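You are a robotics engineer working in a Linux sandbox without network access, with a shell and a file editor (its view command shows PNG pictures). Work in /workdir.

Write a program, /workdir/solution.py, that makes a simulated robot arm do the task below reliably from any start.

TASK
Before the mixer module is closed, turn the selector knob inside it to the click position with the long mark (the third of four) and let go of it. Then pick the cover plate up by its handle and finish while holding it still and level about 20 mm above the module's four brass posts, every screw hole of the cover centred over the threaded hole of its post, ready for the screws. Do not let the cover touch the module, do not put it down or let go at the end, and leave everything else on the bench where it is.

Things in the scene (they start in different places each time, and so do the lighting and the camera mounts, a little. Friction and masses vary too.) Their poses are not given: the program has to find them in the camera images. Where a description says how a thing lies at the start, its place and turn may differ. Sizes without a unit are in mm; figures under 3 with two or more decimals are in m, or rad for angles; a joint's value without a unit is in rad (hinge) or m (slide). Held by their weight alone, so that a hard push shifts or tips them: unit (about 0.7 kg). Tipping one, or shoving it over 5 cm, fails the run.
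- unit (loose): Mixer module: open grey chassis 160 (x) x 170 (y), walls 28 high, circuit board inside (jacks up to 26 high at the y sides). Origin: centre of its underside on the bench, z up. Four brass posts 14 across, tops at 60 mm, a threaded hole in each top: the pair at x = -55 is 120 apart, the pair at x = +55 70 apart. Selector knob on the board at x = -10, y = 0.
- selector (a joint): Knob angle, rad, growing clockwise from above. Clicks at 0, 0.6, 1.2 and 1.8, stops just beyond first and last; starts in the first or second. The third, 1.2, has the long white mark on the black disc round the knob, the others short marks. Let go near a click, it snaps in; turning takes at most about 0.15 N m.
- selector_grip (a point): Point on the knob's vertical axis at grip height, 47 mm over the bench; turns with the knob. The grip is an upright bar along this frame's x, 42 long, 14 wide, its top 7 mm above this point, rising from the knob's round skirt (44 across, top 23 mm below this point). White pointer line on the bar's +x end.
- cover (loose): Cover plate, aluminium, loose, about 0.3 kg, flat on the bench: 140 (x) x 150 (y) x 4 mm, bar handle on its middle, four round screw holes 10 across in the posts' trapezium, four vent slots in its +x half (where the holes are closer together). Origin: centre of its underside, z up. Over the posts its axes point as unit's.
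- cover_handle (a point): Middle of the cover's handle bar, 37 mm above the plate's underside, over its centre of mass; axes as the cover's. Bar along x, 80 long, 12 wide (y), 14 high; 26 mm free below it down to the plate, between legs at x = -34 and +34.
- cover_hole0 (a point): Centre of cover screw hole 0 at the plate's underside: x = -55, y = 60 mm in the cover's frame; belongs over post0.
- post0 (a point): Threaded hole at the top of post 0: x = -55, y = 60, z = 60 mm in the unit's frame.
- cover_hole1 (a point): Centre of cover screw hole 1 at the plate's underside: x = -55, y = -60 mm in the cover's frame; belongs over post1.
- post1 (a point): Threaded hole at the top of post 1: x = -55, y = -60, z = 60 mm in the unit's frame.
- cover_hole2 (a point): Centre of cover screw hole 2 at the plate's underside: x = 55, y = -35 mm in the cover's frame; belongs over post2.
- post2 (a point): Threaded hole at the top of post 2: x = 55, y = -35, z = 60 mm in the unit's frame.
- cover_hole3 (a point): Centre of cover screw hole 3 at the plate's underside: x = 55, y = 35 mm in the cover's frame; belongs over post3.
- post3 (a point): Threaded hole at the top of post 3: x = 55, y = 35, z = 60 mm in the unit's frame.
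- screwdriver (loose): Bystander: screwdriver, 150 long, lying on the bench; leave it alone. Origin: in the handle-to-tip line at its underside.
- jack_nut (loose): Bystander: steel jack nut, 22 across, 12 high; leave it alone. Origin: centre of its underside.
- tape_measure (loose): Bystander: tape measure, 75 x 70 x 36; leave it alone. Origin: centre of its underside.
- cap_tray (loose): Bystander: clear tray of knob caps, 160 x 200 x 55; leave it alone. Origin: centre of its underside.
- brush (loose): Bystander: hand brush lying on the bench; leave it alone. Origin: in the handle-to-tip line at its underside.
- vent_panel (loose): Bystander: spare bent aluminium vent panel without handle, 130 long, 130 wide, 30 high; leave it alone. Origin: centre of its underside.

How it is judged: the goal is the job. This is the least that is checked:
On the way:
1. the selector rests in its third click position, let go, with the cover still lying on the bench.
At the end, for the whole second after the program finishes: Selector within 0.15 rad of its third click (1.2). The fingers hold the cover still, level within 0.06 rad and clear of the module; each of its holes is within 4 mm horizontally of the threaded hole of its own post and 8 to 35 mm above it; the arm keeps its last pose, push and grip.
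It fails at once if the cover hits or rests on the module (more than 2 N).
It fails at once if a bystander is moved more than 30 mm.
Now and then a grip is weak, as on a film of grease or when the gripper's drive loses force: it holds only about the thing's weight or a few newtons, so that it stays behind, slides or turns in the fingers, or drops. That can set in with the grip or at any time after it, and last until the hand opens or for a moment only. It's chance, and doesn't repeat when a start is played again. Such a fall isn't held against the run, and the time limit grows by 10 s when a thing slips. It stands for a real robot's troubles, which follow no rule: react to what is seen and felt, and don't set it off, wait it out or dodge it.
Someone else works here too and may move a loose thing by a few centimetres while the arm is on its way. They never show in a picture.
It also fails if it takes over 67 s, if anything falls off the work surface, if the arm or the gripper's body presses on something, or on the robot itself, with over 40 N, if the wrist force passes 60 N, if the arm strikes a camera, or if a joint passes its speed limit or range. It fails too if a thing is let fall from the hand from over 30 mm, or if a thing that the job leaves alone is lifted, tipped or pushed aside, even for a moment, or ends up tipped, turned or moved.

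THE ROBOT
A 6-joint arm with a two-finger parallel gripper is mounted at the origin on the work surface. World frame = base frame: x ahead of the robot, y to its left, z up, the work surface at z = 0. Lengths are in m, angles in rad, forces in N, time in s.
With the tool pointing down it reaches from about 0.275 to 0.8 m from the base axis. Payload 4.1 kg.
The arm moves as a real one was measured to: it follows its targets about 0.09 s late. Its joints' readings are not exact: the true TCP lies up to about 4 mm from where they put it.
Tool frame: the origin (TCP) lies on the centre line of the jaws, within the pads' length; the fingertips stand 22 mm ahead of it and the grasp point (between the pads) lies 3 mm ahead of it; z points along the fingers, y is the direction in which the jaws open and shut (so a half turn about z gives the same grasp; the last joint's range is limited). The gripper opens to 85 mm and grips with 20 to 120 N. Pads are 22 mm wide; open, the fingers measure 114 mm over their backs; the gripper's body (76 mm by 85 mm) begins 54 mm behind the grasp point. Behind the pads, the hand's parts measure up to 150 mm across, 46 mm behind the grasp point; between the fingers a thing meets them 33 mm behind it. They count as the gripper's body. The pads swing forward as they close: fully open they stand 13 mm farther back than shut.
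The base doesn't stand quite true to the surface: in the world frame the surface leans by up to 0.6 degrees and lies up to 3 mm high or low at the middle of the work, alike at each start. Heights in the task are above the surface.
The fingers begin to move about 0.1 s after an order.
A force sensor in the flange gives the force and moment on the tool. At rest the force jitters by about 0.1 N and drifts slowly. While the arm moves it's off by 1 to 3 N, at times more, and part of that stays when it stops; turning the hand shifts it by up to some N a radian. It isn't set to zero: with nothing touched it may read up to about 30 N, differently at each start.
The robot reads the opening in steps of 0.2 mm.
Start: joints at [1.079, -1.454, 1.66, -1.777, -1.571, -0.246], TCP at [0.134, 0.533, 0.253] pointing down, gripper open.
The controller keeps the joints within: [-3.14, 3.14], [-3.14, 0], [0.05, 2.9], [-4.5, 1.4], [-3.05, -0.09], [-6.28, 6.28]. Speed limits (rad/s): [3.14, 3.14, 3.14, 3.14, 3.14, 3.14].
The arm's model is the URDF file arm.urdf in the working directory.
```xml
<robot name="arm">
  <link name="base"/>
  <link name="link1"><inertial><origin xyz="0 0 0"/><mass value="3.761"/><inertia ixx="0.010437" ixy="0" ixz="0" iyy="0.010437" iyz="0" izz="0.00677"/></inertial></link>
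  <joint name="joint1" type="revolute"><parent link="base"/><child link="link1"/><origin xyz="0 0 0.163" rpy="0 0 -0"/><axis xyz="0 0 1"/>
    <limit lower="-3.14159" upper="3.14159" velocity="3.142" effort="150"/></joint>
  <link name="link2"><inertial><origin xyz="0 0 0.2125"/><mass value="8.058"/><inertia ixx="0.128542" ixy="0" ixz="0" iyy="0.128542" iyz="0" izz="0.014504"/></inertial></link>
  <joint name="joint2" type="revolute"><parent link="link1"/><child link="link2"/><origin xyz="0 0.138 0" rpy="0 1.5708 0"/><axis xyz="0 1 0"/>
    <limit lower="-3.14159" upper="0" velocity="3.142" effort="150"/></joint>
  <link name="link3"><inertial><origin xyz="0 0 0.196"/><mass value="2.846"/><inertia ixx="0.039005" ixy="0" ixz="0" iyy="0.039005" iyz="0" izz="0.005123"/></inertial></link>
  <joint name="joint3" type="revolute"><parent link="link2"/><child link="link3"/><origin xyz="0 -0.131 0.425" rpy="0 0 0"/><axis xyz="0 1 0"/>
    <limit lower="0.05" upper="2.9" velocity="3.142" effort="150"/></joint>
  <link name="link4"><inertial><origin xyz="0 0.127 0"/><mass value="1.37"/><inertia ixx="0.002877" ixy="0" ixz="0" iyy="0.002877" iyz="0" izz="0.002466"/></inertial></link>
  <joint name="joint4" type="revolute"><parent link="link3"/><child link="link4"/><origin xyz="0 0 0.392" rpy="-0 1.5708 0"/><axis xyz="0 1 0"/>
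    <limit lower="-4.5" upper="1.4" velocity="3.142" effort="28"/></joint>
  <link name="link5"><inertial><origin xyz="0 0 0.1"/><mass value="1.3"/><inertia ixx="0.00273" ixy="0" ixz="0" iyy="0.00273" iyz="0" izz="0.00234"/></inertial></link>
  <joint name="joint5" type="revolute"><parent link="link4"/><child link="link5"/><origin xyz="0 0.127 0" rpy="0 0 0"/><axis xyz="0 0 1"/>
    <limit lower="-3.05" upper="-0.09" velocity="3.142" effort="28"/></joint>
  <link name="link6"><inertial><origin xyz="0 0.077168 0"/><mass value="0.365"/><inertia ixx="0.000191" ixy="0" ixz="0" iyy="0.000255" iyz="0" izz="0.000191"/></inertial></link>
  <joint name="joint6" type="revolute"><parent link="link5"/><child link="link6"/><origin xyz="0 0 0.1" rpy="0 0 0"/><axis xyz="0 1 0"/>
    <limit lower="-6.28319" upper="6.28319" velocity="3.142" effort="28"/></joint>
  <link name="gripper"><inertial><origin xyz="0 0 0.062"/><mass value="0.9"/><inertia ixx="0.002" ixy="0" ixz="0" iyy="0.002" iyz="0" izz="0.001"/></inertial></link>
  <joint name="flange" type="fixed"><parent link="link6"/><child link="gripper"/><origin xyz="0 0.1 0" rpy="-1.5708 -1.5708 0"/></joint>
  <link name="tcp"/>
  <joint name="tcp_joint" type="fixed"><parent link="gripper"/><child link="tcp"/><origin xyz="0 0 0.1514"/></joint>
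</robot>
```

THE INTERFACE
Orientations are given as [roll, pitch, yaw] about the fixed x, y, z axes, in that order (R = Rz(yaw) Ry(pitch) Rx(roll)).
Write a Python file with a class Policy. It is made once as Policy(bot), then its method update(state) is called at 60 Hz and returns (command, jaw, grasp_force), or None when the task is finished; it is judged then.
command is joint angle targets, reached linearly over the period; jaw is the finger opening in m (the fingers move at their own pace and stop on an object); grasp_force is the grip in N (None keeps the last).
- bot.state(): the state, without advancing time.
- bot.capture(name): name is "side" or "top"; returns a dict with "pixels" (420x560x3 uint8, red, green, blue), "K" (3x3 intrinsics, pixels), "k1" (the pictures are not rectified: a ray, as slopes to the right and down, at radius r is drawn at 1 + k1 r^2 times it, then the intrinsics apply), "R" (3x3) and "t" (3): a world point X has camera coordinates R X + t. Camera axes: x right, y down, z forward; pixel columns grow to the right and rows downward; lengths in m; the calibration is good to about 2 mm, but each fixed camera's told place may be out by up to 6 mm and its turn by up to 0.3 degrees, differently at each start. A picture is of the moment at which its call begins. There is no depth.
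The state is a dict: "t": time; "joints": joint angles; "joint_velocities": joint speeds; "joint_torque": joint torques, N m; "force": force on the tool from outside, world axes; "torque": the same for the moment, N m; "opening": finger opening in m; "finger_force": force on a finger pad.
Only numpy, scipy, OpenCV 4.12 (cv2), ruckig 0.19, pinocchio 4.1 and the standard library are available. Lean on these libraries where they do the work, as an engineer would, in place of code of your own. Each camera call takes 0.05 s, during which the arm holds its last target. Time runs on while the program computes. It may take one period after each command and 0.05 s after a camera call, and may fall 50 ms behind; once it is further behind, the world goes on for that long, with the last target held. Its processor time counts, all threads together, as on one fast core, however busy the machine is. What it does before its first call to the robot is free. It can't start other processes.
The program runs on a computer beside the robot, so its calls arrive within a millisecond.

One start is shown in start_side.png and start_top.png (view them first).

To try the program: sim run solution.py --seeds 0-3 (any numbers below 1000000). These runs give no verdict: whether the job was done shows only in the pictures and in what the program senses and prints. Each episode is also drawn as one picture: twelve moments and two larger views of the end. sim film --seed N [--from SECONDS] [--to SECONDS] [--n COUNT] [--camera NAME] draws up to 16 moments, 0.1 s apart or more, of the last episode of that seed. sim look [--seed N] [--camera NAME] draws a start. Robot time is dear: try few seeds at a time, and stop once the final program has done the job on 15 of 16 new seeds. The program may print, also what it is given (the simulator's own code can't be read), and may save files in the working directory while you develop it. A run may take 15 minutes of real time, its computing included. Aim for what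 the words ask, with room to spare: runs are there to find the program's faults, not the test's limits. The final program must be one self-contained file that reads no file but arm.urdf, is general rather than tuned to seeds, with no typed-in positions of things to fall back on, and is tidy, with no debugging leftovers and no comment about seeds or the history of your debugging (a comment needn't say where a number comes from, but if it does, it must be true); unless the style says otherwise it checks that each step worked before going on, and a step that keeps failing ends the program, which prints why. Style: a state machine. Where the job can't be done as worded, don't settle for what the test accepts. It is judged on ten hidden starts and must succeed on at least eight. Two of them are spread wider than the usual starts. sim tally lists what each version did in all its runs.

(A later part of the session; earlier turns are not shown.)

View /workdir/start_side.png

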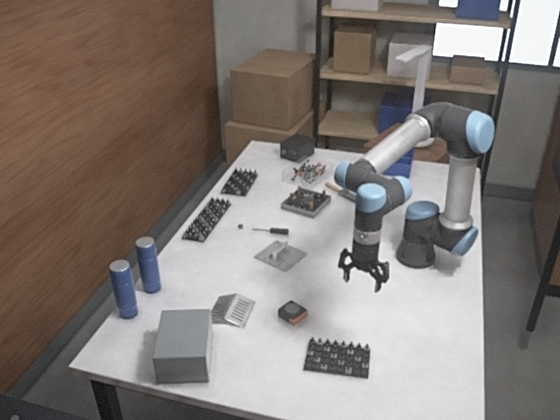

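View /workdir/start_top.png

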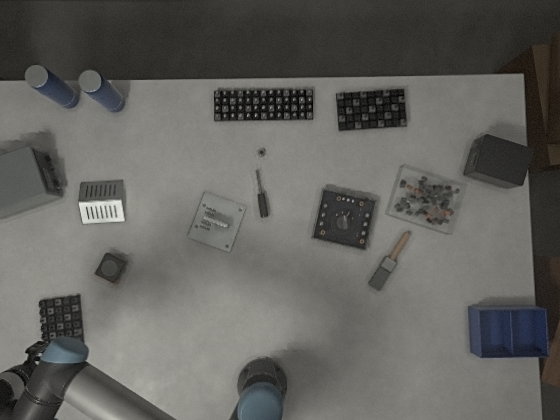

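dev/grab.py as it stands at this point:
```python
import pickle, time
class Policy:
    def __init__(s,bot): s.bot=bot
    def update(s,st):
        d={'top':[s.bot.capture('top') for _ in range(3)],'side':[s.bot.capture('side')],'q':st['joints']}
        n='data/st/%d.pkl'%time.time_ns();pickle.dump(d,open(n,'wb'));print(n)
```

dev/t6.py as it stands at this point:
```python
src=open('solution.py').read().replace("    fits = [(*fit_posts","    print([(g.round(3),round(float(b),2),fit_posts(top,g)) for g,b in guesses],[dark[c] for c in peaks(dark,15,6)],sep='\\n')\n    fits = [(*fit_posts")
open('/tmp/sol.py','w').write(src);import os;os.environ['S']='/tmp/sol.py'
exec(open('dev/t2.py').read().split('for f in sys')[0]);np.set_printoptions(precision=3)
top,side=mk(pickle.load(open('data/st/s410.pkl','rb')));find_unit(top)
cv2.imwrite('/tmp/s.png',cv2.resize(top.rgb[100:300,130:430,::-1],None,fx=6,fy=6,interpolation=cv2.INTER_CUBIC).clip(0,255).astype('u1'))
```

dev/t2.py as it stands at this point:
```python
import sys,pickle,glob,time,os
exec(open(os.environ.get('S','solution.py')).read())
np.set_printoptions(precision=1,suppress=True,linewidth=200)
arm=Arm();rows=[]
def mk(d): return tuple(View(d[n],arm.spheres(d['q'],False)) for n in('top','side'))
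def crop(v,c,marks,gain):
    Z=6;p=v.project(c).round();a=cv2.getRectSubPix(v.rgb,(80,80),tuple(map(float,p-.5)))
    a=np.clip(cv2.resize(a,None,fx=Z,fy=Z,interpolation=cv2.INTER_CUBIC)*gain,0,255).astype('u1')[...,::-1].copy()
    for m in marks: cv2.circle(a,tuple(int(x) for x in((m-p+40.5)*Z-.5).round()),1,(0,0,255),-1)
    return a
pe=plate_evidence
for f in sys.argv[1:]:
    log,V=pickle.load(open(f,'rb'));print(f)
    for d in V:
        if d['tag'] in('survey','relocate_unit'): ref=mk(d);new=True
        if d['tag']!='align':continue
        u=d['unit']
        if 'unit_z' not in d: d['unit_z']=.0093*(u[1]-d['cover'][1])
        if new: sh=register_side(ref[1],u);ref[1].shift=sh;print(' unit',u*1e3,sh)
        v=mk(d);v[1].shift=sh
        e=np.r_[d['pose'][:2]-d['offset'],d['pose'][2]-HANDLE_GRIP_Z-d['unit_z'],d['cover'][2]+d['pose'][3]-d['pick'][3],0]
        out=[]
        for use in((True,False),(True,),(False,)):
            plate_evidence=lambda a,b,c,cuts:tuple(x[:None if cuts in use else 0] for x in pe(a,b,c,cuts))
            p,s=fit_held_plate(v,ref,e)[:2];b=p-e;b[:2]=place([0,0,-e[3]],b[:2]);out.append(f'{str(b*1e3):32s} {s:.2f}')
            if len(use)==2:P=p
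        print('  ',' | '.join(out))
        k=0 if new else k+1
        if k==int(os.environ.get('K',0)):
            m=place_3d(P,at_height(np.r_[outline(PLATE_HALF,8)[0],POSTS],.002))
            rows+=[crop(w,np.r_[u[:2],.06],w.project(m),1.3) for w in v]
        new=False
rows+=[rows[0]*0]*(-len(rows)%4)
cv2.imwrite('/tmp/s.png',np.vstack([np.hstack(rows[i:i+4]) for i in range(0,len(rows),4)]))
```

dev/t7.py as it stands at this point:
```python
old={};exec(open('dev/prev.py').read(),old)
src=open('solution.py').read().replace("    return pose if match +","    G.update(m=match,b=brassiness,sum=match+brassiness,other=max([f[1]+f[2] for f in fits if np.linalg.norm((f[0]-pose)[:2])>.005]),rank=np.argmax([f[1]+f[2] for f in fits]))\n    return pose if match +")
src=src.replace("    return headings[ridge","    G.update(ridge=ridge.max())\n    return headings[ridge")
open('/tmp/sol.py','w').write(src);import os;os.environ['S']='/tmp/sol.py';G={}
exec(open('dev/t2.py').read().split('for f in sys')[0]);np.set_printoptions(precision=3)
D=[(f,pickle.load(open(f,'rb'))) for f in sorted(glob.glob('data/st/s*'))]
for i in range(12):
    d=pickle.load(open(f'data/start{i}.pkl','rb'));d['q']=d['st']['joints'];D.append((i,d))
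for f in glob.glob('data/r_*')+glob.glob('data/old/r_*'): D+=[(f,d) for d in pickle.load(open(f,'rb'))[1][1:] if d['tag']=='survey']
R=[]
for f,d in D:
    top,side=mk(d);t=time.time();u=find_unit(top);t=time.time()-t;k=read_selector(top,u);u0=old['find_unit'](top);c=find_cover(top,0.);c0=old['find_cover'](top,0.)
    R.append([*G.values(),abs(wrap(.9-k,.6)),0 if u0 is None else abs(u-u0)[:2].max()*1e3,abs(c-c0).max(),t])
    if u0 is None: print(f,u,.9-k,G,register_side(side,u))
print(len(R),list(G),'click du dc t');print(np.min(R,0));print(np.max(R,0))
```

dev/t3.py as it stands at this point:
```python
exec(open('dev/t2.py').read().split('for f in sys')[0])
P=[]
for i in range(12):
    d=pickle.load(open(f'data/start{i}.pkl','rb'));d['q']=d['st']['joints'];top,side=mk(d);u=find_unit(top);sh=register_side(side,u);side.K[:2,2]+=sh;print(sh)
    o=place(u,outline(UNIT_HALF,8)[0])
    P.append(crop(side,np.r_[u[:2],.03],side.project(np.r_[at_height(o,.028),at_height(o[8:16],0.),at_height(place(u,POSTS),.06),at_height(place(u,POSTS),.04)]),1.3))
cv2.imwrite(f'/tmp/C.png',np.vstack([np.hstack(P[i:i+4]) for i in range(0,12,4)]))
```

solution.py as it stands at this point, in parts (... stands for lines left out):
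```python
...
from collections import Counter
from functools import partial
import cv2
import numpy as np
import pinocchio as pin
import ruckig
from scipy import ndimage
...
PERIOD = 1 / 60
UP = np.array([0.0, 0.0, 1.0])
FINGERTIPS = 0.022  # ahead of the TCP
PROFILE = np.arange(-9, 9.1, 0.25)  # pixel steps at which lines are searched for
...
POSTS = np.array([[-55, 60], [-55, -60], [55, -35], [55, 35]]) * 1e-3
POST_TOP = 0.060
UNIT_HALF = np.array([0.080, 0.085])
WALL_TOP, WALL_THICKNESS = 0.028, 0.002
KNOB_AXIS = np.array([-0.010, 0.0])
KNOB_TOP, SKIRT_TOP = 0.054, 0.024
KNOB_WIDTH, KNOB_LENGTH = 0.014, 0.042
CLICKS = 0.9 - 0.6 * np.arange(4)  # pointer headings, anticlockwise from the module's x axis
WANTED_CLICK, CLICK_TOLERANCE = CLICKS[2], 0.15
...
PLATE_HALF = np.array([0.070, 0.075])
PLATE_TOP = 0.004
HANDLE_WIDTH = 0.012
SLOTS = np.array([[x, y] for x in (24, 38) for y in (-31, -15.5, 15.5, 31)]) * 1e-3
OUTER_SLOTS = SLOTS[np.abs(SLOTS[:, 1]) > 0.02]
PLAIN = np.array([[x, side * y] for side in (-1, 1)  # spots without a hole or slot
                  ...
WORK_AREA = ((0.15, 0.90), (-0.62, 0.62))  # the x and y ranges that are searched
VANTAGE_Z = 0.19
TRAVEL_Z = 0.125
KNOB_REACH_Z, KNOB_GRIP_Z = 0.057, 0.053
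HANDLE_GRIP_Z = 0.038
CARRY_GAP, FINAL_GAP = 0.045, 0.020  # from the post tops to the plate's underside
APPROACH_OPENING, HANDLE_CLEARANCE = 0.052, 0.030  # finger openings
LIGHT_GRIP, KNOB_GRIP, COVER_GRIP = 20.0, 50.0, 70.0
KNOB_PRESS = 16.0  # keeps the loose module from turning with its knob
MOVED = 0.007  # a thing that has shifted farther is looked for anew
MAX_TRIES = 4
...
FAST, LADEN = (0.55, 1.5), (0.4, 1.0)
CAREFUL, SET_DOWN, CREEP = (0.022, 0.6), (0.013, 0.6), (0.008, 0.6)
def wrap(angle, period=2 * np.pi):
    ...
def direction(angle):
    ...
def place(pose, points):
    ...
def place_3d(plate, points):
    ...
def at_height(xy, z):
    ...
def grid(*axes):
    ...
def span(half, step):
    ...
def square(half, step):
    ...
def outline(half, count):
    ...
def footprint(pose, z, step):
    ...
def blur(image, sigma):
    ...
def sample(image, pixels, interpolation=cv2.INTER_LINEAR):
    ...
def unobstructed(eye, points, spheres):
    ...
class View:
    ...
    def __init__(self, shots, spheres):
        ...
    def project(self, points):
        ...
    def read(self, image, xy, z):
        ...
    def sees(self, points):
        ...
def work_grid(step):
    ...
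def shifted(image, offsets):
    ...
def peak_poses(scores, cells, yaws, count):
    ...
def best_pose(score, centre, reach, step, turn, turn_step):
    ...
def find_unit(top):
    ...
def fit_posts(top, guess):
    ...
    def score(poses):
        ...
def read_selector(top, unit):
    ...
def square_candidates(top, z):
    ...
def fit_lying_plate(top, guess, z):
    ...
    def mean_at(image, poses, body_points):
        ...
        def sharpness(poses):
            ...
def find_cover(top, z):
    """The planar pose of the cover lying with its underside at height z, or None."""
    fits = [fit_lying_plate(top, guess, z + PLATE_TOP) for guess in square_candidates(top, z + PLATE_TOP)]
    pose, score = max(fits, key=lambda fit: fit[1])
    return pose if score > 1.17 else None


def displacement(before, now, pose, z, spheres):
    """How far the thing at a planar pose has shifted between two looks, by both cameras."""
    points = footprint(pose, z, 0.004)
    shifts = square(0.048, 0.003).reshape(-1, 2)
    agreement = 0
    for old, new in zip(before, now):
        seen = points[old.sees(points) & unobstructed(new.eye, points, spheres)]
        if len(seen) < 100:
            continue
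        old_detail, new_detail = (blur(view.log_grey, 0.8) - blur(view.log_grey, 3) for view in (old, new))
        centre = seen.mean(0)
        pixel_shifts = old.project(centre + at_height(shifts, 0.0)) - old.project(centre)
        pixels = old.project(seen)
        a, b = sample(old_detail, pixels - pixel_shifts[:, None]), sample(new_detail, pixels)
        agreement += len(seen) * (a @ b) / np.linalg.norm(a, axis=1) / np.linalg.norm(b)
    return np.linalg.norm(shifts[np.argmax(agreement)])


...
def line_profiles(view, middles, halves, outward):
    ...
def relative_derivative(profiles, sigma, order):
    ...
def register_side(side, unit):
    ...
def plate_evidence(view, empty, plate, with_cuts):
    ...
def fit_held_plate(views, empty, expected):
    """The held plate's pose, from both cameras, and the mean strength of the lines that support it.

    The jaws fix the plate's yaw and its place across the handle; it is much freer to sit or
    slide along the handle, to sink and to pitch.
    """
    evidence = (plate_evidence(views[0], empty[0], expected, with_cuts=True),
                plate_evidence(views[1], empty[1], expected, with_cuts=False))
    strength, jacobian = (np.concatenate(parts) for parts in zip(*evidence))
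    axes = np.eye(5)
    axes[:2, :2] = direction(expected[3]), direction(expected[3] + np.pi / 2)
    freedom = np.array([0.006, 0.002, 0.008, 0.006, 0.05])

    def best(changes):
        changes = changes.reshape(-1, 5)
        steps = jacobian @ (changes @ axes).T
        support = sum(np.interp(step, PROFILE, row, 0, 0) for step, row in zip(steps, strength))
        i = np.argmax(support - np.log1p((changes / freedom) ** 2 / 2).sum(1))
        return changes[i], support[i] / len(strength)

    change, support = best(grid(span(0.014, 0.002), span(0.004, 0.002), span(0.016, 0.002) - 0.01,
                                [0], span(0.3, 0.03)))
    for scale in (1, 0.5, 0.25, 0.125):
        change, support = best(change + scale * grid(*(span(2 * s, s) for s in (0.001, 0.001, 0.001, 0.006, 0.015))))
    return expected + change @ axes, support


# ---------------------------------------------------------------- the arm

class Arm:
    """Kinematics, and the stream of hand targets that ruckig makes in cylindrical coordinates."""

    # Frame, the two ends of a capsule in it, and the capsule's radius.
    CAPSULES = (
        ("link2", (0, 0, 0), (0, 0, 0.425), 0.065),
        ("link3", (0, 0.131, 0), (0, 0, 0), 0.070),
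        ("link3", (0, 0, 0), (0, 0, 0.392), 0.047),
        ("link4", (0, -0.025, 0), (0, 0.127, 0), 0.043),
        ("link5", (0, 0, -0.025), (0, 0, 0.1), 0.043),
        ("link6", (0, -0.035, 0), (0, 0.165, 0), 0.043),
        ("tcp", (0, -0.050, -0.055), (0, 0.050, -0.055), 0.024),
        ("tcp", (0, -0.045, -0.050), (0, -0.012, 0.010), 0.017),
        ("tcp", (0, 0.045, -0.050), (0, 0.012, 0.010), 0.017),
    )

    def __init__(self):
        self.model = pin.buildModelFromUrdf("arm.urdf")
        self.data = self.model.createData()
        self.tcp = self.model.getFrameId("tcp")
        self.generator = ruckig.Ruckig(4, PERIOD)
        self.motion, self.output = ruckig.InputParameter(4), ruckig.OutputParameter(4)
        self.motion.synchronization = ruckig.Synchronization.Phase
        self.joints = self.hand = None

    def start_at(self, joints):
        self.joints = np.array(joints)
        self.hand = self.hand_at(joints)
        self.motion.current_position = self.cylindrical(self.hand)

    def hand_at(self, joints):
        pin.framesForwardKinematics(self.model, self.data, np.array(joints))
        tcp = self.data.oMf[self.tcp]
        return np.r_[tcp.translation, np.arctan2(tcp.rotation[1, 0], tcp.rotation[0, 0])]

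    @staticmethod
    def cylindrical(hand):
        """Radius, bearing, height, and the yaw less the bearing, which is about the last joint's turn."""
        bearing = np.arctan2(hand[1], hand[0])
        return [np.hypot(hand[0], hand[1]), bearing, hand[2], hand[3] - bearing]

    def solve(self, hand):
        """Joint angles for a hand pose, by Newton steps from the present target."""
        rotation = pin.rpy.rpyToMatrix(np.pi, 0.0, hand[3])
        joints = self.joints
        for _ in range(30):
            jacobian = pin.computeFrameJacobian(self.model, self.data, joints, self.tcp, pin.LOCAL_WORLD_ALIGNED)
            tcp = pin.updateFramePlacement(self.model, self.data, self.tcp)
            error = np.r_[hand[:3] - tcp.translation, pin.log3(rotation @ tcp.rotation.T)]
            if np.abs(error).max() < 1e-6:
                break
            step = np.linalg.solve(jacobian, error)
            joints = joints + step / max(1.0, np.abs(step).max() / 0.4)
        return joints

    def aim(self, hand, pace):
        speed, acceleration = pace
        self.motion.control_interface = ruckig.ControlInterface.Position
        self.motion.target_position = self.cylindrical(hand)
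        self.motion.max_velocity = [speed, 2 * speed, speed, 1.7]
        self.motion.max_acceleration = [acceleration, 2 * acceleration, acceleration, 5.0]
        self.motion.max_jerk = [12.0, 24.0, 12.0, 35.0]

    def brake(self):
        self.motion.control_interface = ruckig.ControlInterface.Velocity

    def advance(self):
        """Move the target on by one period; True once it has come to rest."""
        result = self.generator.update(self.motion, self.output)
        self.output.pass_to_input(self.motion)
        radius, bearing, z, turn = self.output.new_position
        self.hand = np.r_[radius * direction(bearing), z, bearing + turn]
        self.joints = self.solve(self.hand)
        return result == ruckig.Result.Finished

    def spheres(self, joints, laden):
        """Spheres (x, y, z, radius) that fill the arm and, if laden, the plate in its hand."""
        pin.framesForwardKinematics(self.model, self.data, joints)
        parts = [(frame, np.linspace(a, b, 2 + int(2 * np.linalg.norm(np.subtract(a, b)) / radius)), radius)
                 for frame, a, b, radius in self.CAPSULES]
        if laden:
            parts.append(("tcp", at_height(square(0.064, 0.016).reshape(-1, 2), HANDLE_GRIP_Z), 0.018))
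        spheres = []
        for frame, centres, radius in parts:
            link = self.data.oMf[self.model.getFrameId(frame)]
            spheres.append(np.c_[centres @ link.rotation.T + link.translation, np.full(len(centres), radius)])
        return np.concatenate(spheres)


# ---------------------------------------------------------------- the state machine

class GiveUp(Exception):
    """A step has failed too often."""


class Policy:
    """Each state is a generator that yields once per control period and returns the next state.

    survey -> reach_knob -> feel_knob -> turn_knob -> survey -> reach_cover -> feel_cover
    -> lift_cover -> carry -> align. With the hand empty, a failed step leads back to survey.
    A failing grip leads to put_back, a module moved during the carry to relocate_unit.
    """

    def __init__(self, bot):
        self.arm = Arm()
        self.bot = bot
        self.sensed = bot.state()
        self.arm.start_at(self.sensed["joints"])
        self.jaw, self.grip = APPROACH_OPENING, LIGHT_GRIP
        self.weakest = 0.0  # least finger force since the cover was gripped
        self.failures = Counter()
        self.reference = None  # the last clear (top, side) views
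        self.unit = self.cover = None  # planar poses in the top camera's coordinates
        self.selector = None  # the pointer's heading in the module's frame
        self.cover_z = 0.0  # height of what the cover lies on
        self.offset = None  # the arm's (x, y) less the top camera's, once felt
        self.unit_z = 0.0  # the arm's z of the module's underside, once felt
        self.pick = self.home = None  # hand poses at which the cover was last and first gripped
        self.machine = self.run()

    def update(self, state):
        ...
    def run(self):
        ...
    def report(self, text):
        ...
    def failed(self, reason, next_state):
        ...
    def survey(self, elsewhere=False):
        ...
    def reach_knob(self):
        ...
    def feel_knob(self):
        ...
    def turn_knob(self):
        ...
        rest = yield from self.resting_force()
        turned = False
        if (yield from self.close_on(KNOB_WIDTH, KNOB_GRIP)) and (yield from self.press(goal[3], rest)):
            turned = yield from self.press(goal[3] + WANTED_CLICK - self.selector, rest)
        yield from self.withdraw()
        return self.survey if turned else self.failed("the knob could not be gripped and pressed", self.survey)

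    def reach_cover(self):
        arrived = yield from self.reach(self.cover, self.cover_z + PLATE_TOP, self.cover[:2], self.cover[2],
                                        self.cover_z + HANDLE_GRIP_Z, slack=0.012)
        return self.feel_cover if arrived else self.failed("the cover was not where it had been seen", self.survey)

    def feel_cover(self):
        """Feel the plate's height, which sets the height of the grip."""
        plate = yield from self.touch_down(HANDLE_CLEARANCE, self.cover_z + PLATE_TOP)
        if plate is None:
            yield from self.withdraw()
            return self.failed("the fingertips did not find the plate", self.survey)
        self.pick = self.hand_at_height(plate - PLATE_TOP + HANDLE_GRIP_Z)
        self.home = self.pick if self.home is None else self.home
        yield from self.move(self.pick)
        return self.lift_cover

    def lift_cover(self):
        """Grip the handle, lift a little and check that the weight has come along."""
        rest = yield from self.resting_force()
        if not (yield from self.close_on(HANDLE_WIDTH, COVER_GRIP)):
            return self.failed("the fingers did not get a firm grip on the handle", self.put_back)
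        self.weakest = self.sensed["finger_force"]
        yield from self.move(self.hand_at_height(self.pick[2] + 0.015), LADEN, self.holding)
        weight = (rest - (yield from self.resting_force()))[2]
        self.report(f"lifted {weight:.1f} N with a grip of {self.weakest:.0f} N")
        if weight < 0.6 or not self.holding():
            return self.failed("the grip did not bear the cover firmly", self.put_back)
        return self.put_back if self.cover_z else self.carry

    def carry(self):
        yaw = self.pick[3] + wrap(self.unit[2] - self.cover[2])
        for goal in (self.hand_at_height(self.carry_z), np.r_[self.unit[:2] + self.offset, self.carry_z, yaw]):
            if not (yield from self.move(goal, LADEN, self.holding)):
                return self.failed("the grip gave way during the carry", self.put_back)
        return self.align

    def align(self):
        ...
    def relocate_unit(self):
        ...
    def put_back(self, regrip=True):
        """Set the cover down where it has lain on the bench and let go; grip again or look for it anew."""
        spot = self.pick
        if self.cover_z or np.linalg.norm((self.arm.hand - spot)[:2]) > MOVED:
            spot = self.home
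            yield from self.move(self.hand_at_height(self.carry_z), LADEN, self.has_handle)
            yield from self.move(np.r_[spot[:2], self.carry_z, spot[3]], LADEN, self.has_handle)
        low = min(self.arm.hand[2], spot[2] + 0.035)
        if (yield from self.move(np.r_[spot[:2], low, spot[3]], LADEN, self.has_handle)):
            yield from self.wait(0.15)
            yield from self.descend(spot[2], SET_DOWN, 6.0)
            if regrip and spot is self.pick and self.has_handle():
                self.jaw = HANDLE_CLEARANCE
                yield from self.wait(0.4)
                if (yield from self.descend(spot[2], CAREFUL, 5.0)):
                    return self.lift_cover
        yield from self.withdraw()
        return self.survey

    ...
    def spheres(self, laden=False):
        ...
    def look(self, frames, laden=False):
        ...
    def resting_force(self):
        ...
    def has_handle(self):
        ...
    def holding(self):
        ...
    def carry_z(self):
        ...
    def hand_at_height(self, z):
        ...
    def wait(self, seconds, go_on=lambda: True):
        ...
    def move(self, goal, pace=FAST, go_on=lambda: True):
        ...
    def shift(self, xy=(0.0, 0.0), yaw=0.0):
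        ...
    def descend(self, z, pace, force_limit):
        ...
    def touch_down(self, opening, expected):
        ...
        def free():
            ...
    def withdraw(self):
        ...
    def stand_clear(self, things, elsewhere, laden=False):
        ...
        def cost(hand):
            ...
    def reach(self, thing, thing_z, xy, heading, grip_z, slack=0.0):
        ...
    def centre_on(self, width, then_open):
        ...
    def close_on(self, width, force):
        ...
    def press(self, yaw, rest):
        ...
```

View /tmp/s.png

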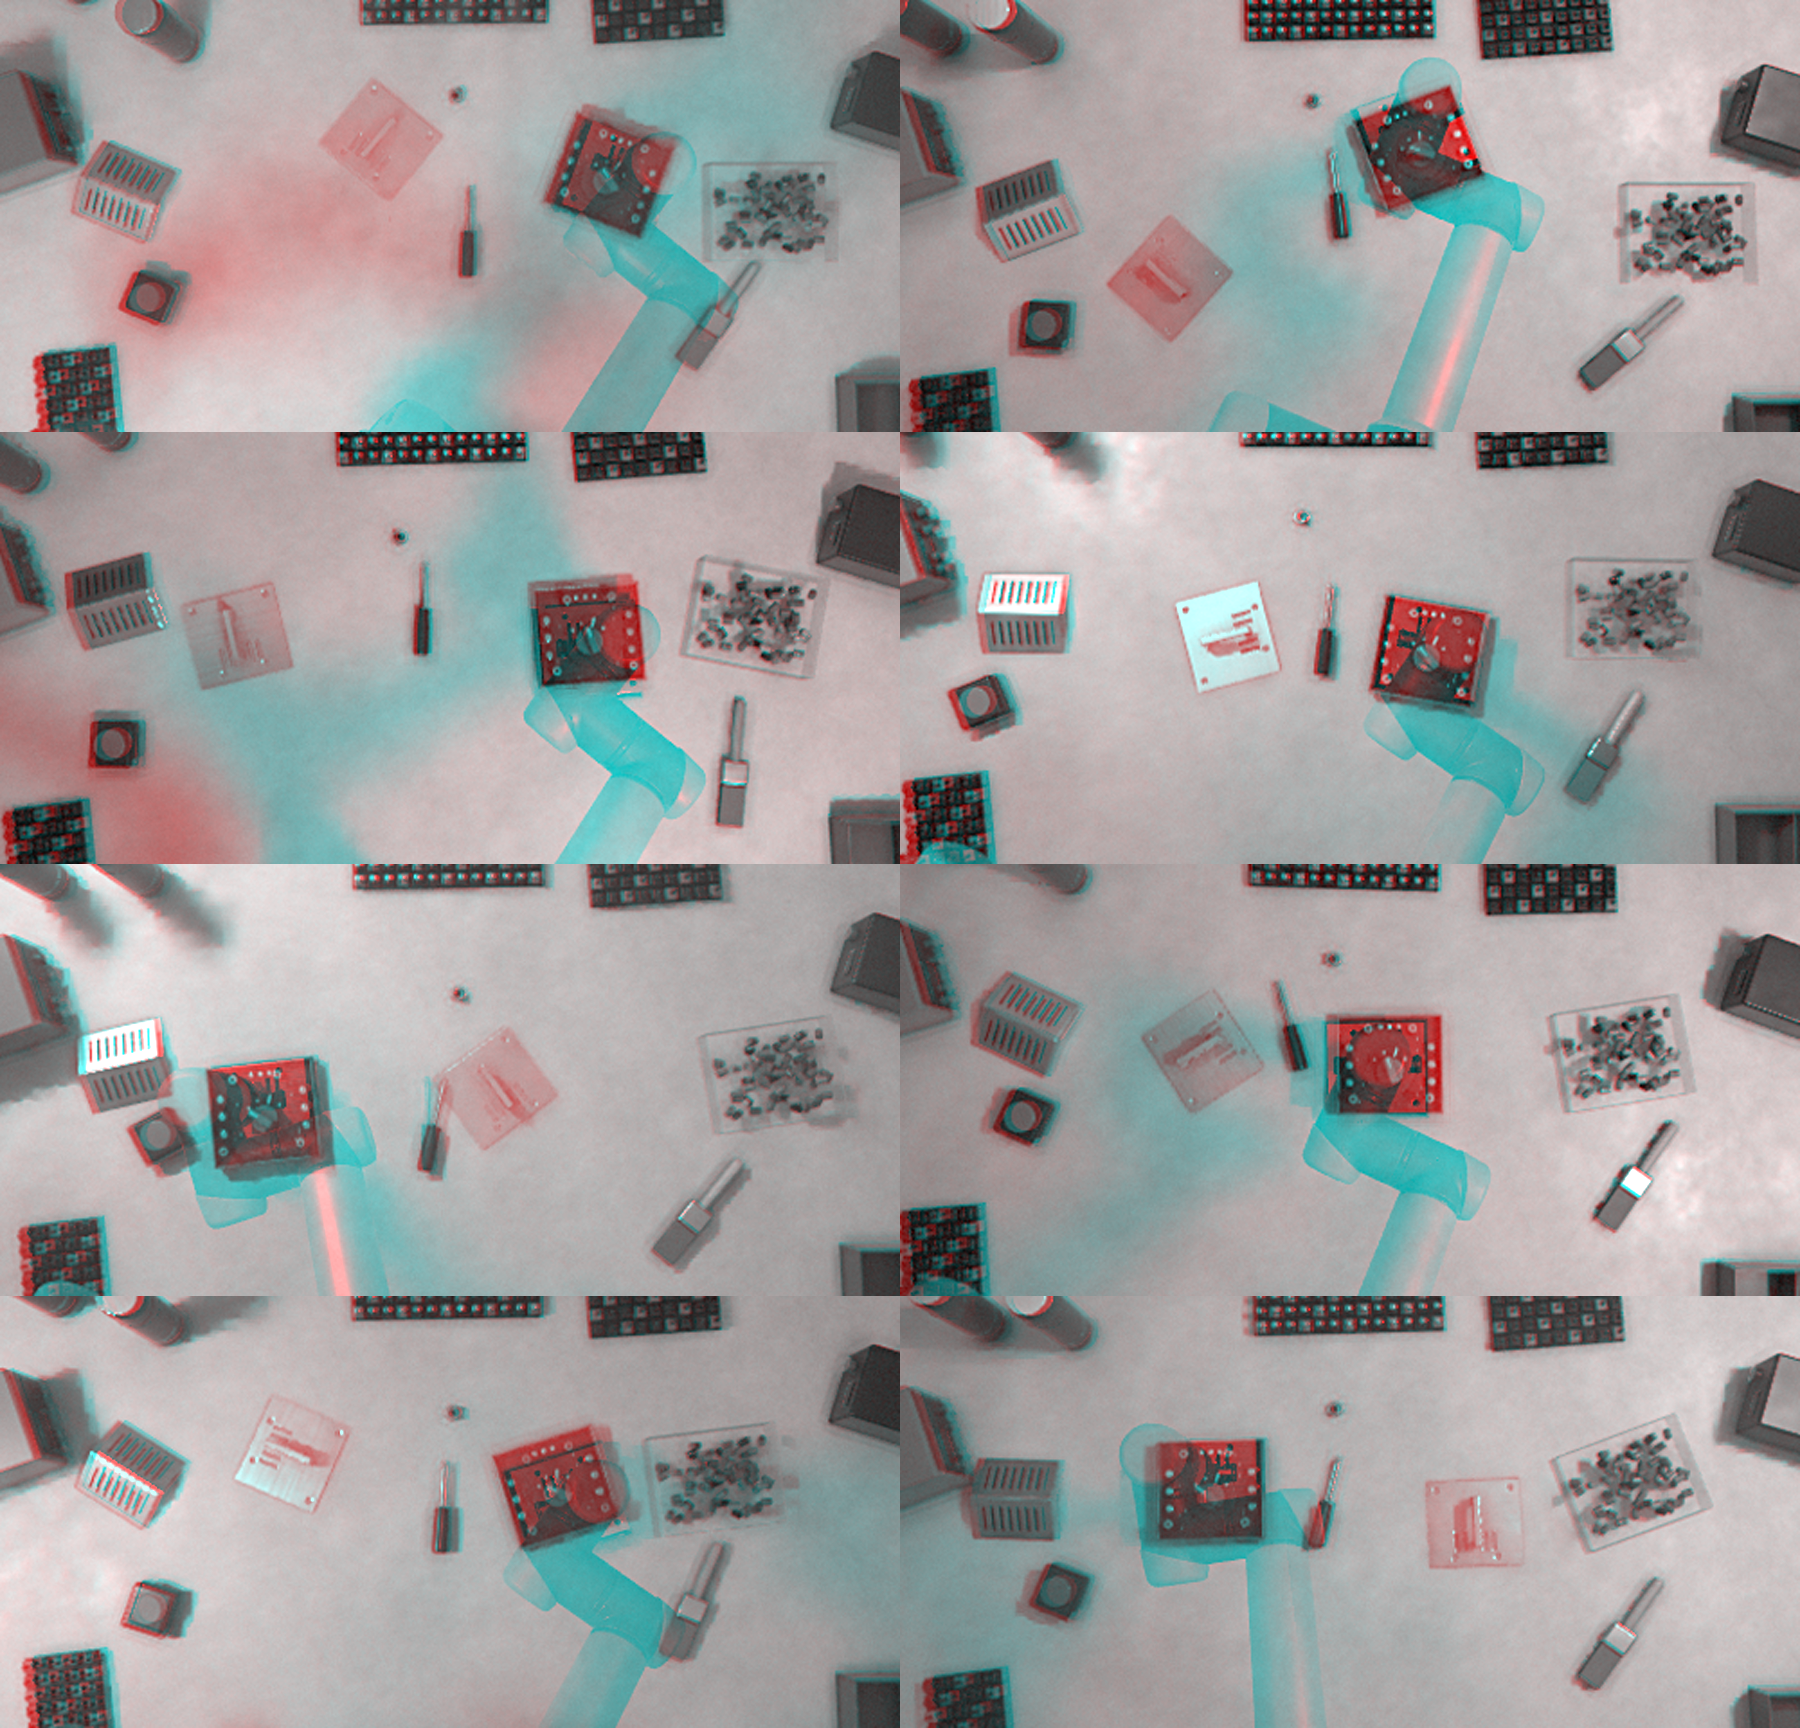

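```bash
cd /workdir; cp solution.py dev/v11.py; sim run dev/grab.py --seeds 304 | awk '/^seed/{s=$2} /data\/st/{sub(":","",s); system("mv " $1 " data/st/s" s ".pkl")}'
python3 - <<'E'
s=open('solution.py').read()
def rep(a,b):
    global s
    assert s.count(a)==1,a
    s=s.replace(a,b)
rep("def displacement(",'''def way_out(top, cover):
    """A slide along the bench that takes the cover from under anything at its edge, or None if there is none."""
    cells = square(0.15, 0.002)
    grey = top.read(top.log_grey, place(cover, cells), PLATE_TOP)
    detail = np.abs(blur(grey, 0.8) - blur(grey, 2.5))

    def gaps(points):
        return (np.abs(points) - PLATE_HALF).max(-1)

    clutter = cells[(detail > 0.03) & (gaps(cells) > 0.007)]
    if (gaps(clutter) < 0.013).sum() < 4:
        return None
    slides = np.array([length * direction(angle) for length in (0.015, 0.03) for angle in span(np.pi, np.pi / 8)])
    left = gaps(clutter - slides[:, None])
    best = np.exp(-left / 0.008).sum(1).argmin()
    return place([0, 0, cover[2]], slides[best]) if left[best].min() > 0.007 else None


def displacement(''')
open('solution.py','w').write(s)
E
cat > dev/t8.py <<'E'
src=open('solution.py').read().replace("    if (gaps(clutter) <","    G.update(cl=clutter,n=(gaps(clutter)<.013).sum())\n    if (gaps(clutter) <")
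open('/tmp/sol.py','w').write(src);import os;os.environ['S']='/tmp/sol.py';G={}
exec(open('dev/t2.py').read().split('for f in sys')[0])
D=[(f[-7:-4],pickle.load(open(f,'rb'))) for f in sorted(glob.glob('data/st/s*'))]
for i in range(12):
    d=pickle.load(open(f'data/start{i}.pkl','rb'));d['q']=d['st']['joints'];D.append((str(i),d))
P=[]
for f,d in D:
    top,_=mk(d);c=find_cover(top,0.);w=way_out(top,c)
    if G['n']:print(f,G['n'],w if w is None else w*1e3)
    a=top.read(top.rgb,place(c,square(.15,.0015)),.004);a=np.clip(a*1.3,0,255).astype('u1')[...,::-1].copy()
    for p in G['cl']: a[tuple((p/.0015+100).round().astype(int))]=(0,0,255)
    if w is not None: cv2.arrowedLine(a,(100,100),tuple(int(x) for x in(place([0,0,-c[2]],w)[::-1]/.0015*2+100)),(0,255,0),2)
    cv2.putText(a,f,(3,14),0,.5,(255,255,0));P.append(a)
cv2.imwrite('/tmp/C.png',np.vstack([np.hstack(P[i:i+9]) for i in range(0,54,9)]))
E
python3 dev/t8.py
```

View /tmp/C.png

```text
100 82 None
101 258 None
102 7 [ -5.1 -29.6]
103 225 None
104 66 None
105 51 None
106 36 [ 9.1 28.6]
107 128 None
108 90 None
109 33 [-17.7 -24.2]
110 89 None
111 306 None
112 109 None
113 141 None
114 130 [25.2 16.2]
115 151 None
116 22 [14.4 26.3]
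117 142 None
118 245 None
119 167 None
120 30 [ -7.1 -13.2]
121 91 None
122 6 [29.3  6.2]
123 86 None
124 149 None
125 72 [  4.6 -29.7]
126 160 None
127 188 None
128 30 None
129 356 None
130 174 [-24.2  17.7]
131 118 None
132 21 [-28.6   8.9]
133 287 None
134 87 None
135 8 [-18.3 -23.8]
136 25 [ 25.2 -16.3]
137 26 None
138 112 None
139 179 None
304 88 None
410 101 None
0 27 None
1 318 None
2 298 None
3 101 None
4 10 [-22.3  20.1]
5 51 None
6 32 [28.  10.7]
7 138 None
8 116 None
9 77 None
10 7 [  8.1 -28.9]
11 83 [-6.4 29.3]
```

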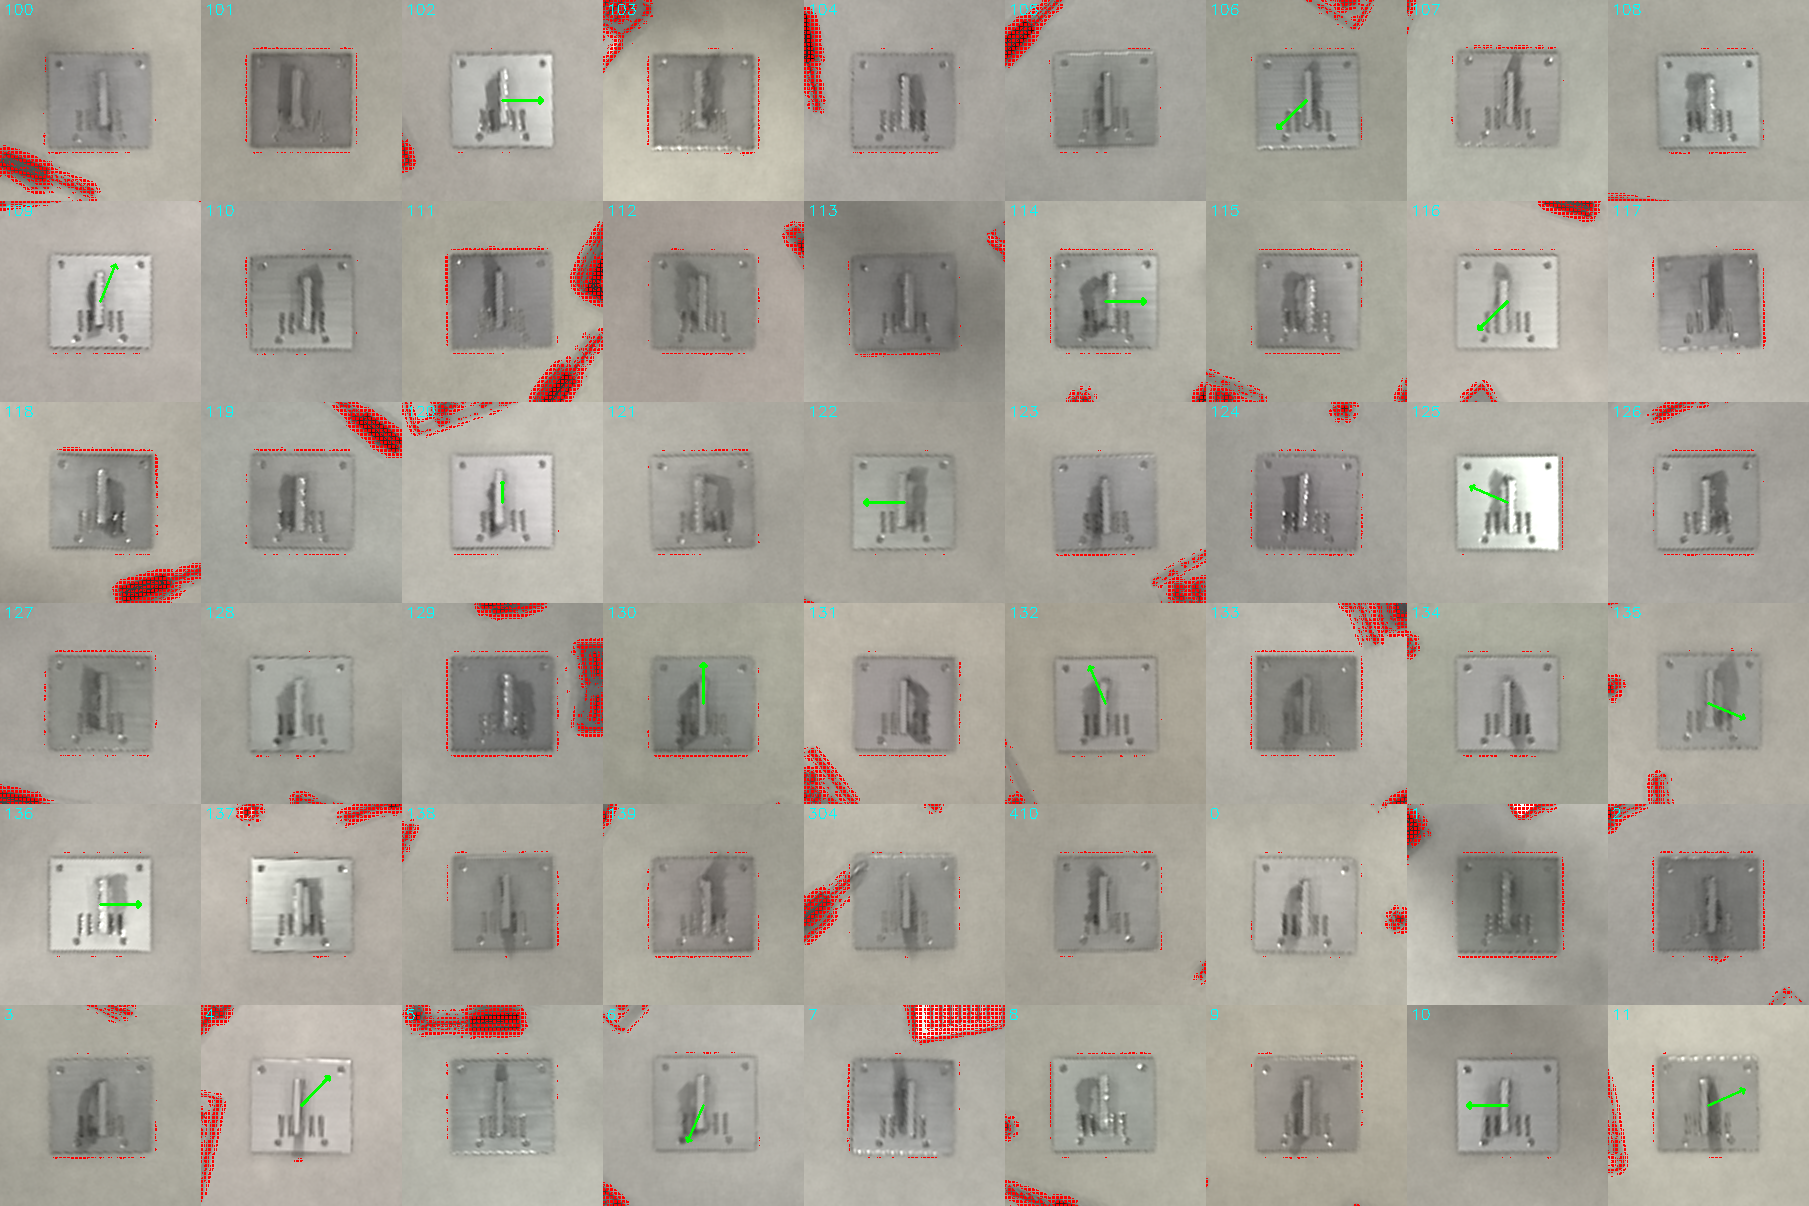

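```bash
cd /workdir; python3 - <<'E'
s=open('solution.py').read()
def rep(a,b):
    global s
    assert s.count(a)==1,a
    s=s.replace(a,b)
rep('''    clutter = cells[(detail > 0.03) & (gaps(cells) > 0.007)]
    if (gaps(clutter) < 0.013).sum() < 4:
''','''    marked = (detail > 0.03) & (gaps(cells) > 0.012)
    blobs, _ = ndimage.label(ndimage.binary_dilation(marked))
    clutter = cells[marked & (np.bincount(blobs.ravel())[blobs] > 80)]
    if (gaps(clutter) < 0.018).sum() < 4:
''')
rep("(0.015, 0.03) for","(0.02, 0.04) for")
rep("left[best].min() > 0.007","left[best].min() > 0.012")
rep('"""A slide along the bench that takes the cover from under anything at its edge, or None if there is none."""','"""A free slide (x, y) that takes the cover from under a thing at its edge; None if none is needed or free."""')
rep("        self.pick = self.home = None","        self.slide = None  # along the bench, still to be made before the cover is lifted\n        self.pick = self.home = None")
rep("    def reach_cover(self):\n","    def reach_cover(self):\n        self.slide = None if self.cover_z else way_out(self.reference[0], self.cover)\n")
rep('''        self.weakest = self.sensed["finger_force"]
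''','''        self.weakest = self.sensed["finger_force"]
        if self.slide is not None:
            return self.slide_cover
''')
rep("    def carry(self):",'''    def slide_cover(self):
        """Draw the gripped cover from under a neighbour, which a straight lift would take along."""
        self.report(f"something lies at the cover's edge: sliding it {(self.slide * 1e3).round()} mm first")
        self.pick = self.home = self.pick + np.r_[self.slide, 0, 0]
        self.slide = None
        yield from self.move(self.hand_at_height(self.pick[2] + 0.001), CAREFUL)
        yield from self.move(self.pick + [0, 0, 0.001, 0], CAREFUL)
        if not self.holding():
            return self.failed("the grip gave way during the slide", partial(self.put_back, regrip=False))
        return self.lift_cover

    def carry(self):''')
rep("""    A failing grip leads to put_back, a module moved during the carry to relocate_unit.
""","""    A failing grip leads to put_back, a module moved during the carry to relocate_unit, and a
    thing at the cover's edge to slide_cover.
""")
# split gripping from lifting, so that the slide can come between them
a=s.index("    def lift_cover");b=s.index("    def slide_cover");c=s.index("    def carry(self)")
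slide=s[b:c]
s=s[:a]+'''    def grip_cover(self):
        self.unladen_force = yield from self.resting_force()
        if not (yield from self.close_on(HANDLE_WIDTH, COVER_GRIP)):
            return self.failed("the fingers did not get a firm grip on the handle", self.put_back)
        self.weakest = self.sensed["finger_force"]
        return self.lift_cover if self.slide is None else self.slide_cover

'''+slide+'''    def lift_cover(self):
        """Lift a little and check that the cover's weight has come along."""
        yield from self.move(self.hand_at_height(self.pick[2] + 0.015), LADEN, self.holding)
        weight = (self.unladen_force - (yield from self.resting_force()))[2]
        self.report(f"lifted {weight:.1f} N with a grip of {self.weakest:.0f} N")
        if weight < 0.6 or not self.holding():
            return self.failed("the grip did not bear the cover firmly", self.put_back)
        return self.put_back if self.cover_z else self.carry

'''+s[c:]
rep("        yield from self.move(self.pick)\n        return self.lift_cover","        yield from self.move(self.pick)\n        return self.grip_cover")
rep("                    return self.lift_cover","                    return self.grip_cover")
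rep("        self.failures = Counter()\n","        self.unladen_force = None  # the wrist's reading just before that\n        self.failures = Counter()\n")
rep("""    -> lift_cover -> carry -> align. With the hand empty, a failed step leads back to survey.
    A failing grip leads to put_back, a module moved during the carry to relocate_unit, and a
    thing at the cover's edge to slide_cover.
""","""    -> grip_cover (-> slide_cover) -> lift_cover -> carry -> align. With the hand empty, a failed
    step leads back to survey. A failing grip leads to put_back, and a module that is moved
    during the carry to relocate_unit.
""")
open('solution.py','w').write(s)
E
sed -i 's/<.013/<.018/' dev/t8.py; python3 dev/t8.py; awk 'length>120' solution.py; sim run solution.py --seeds 304; sim tally solution.py | tail -1
```

View /tmp/C.png

```text
100 2 None
111 3 None
133 3 None
304 45 [ 23.1 -32.7]
seed 304: ran (33.1 s, 0.68 s of it while the program computed)
  peaks (forces smoothed over 0.04 s; joint_speed as a share of its limit): {'wrist_N': 18.02, 'joint_speed': 0.54}
  printed:
      0.0 s  module at [0.4465 0.2829 0.102 ], cover at [ 0.4778 -0.0913 -2.526 ], selector at 0.02
     12.7 s  knob felt [-1.8 -2.7  4.2] mm from where it was seen
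     17.7 s  module at [0.4486 0.2834 0.097 ], cover at [ 0.4793 -0.0909 -2.5634], selector at 1.16
     25.5 s  something lies at the cover's edge: sliding it [ 22. -33.] mm first
     27.7 s  lifted 2.7 N with a grip of 71 N
     30.4 s  cover seen [-4.5  0.2 25.7] mm from its place, turned 0.001, pitched 0.011, sunk -0.8 mm, support 0.68
     31.3 s  cover seen [-0.   0.3 -1.1] mm from its place, turned -0.000, pitched 0.004, sunk 0.4 mm, support 0.70
     31.8 s  cover seen [ 0.1  0.1 -0.8] mm from its place, turned -0.000, pitched 0.004, sunk 0.6 mm, support 0.71
     31.8 s  done: the cover is held over the posts
seed 304 drawn, picture: /workdir/pics/film_123_304.png
1 run
version 12, solution.py as it stands: 1 runs, on seeds 304; peak wrist force 18 N, highest fall 0 mm, largest shift of a thing to be left alone 0 mm
```

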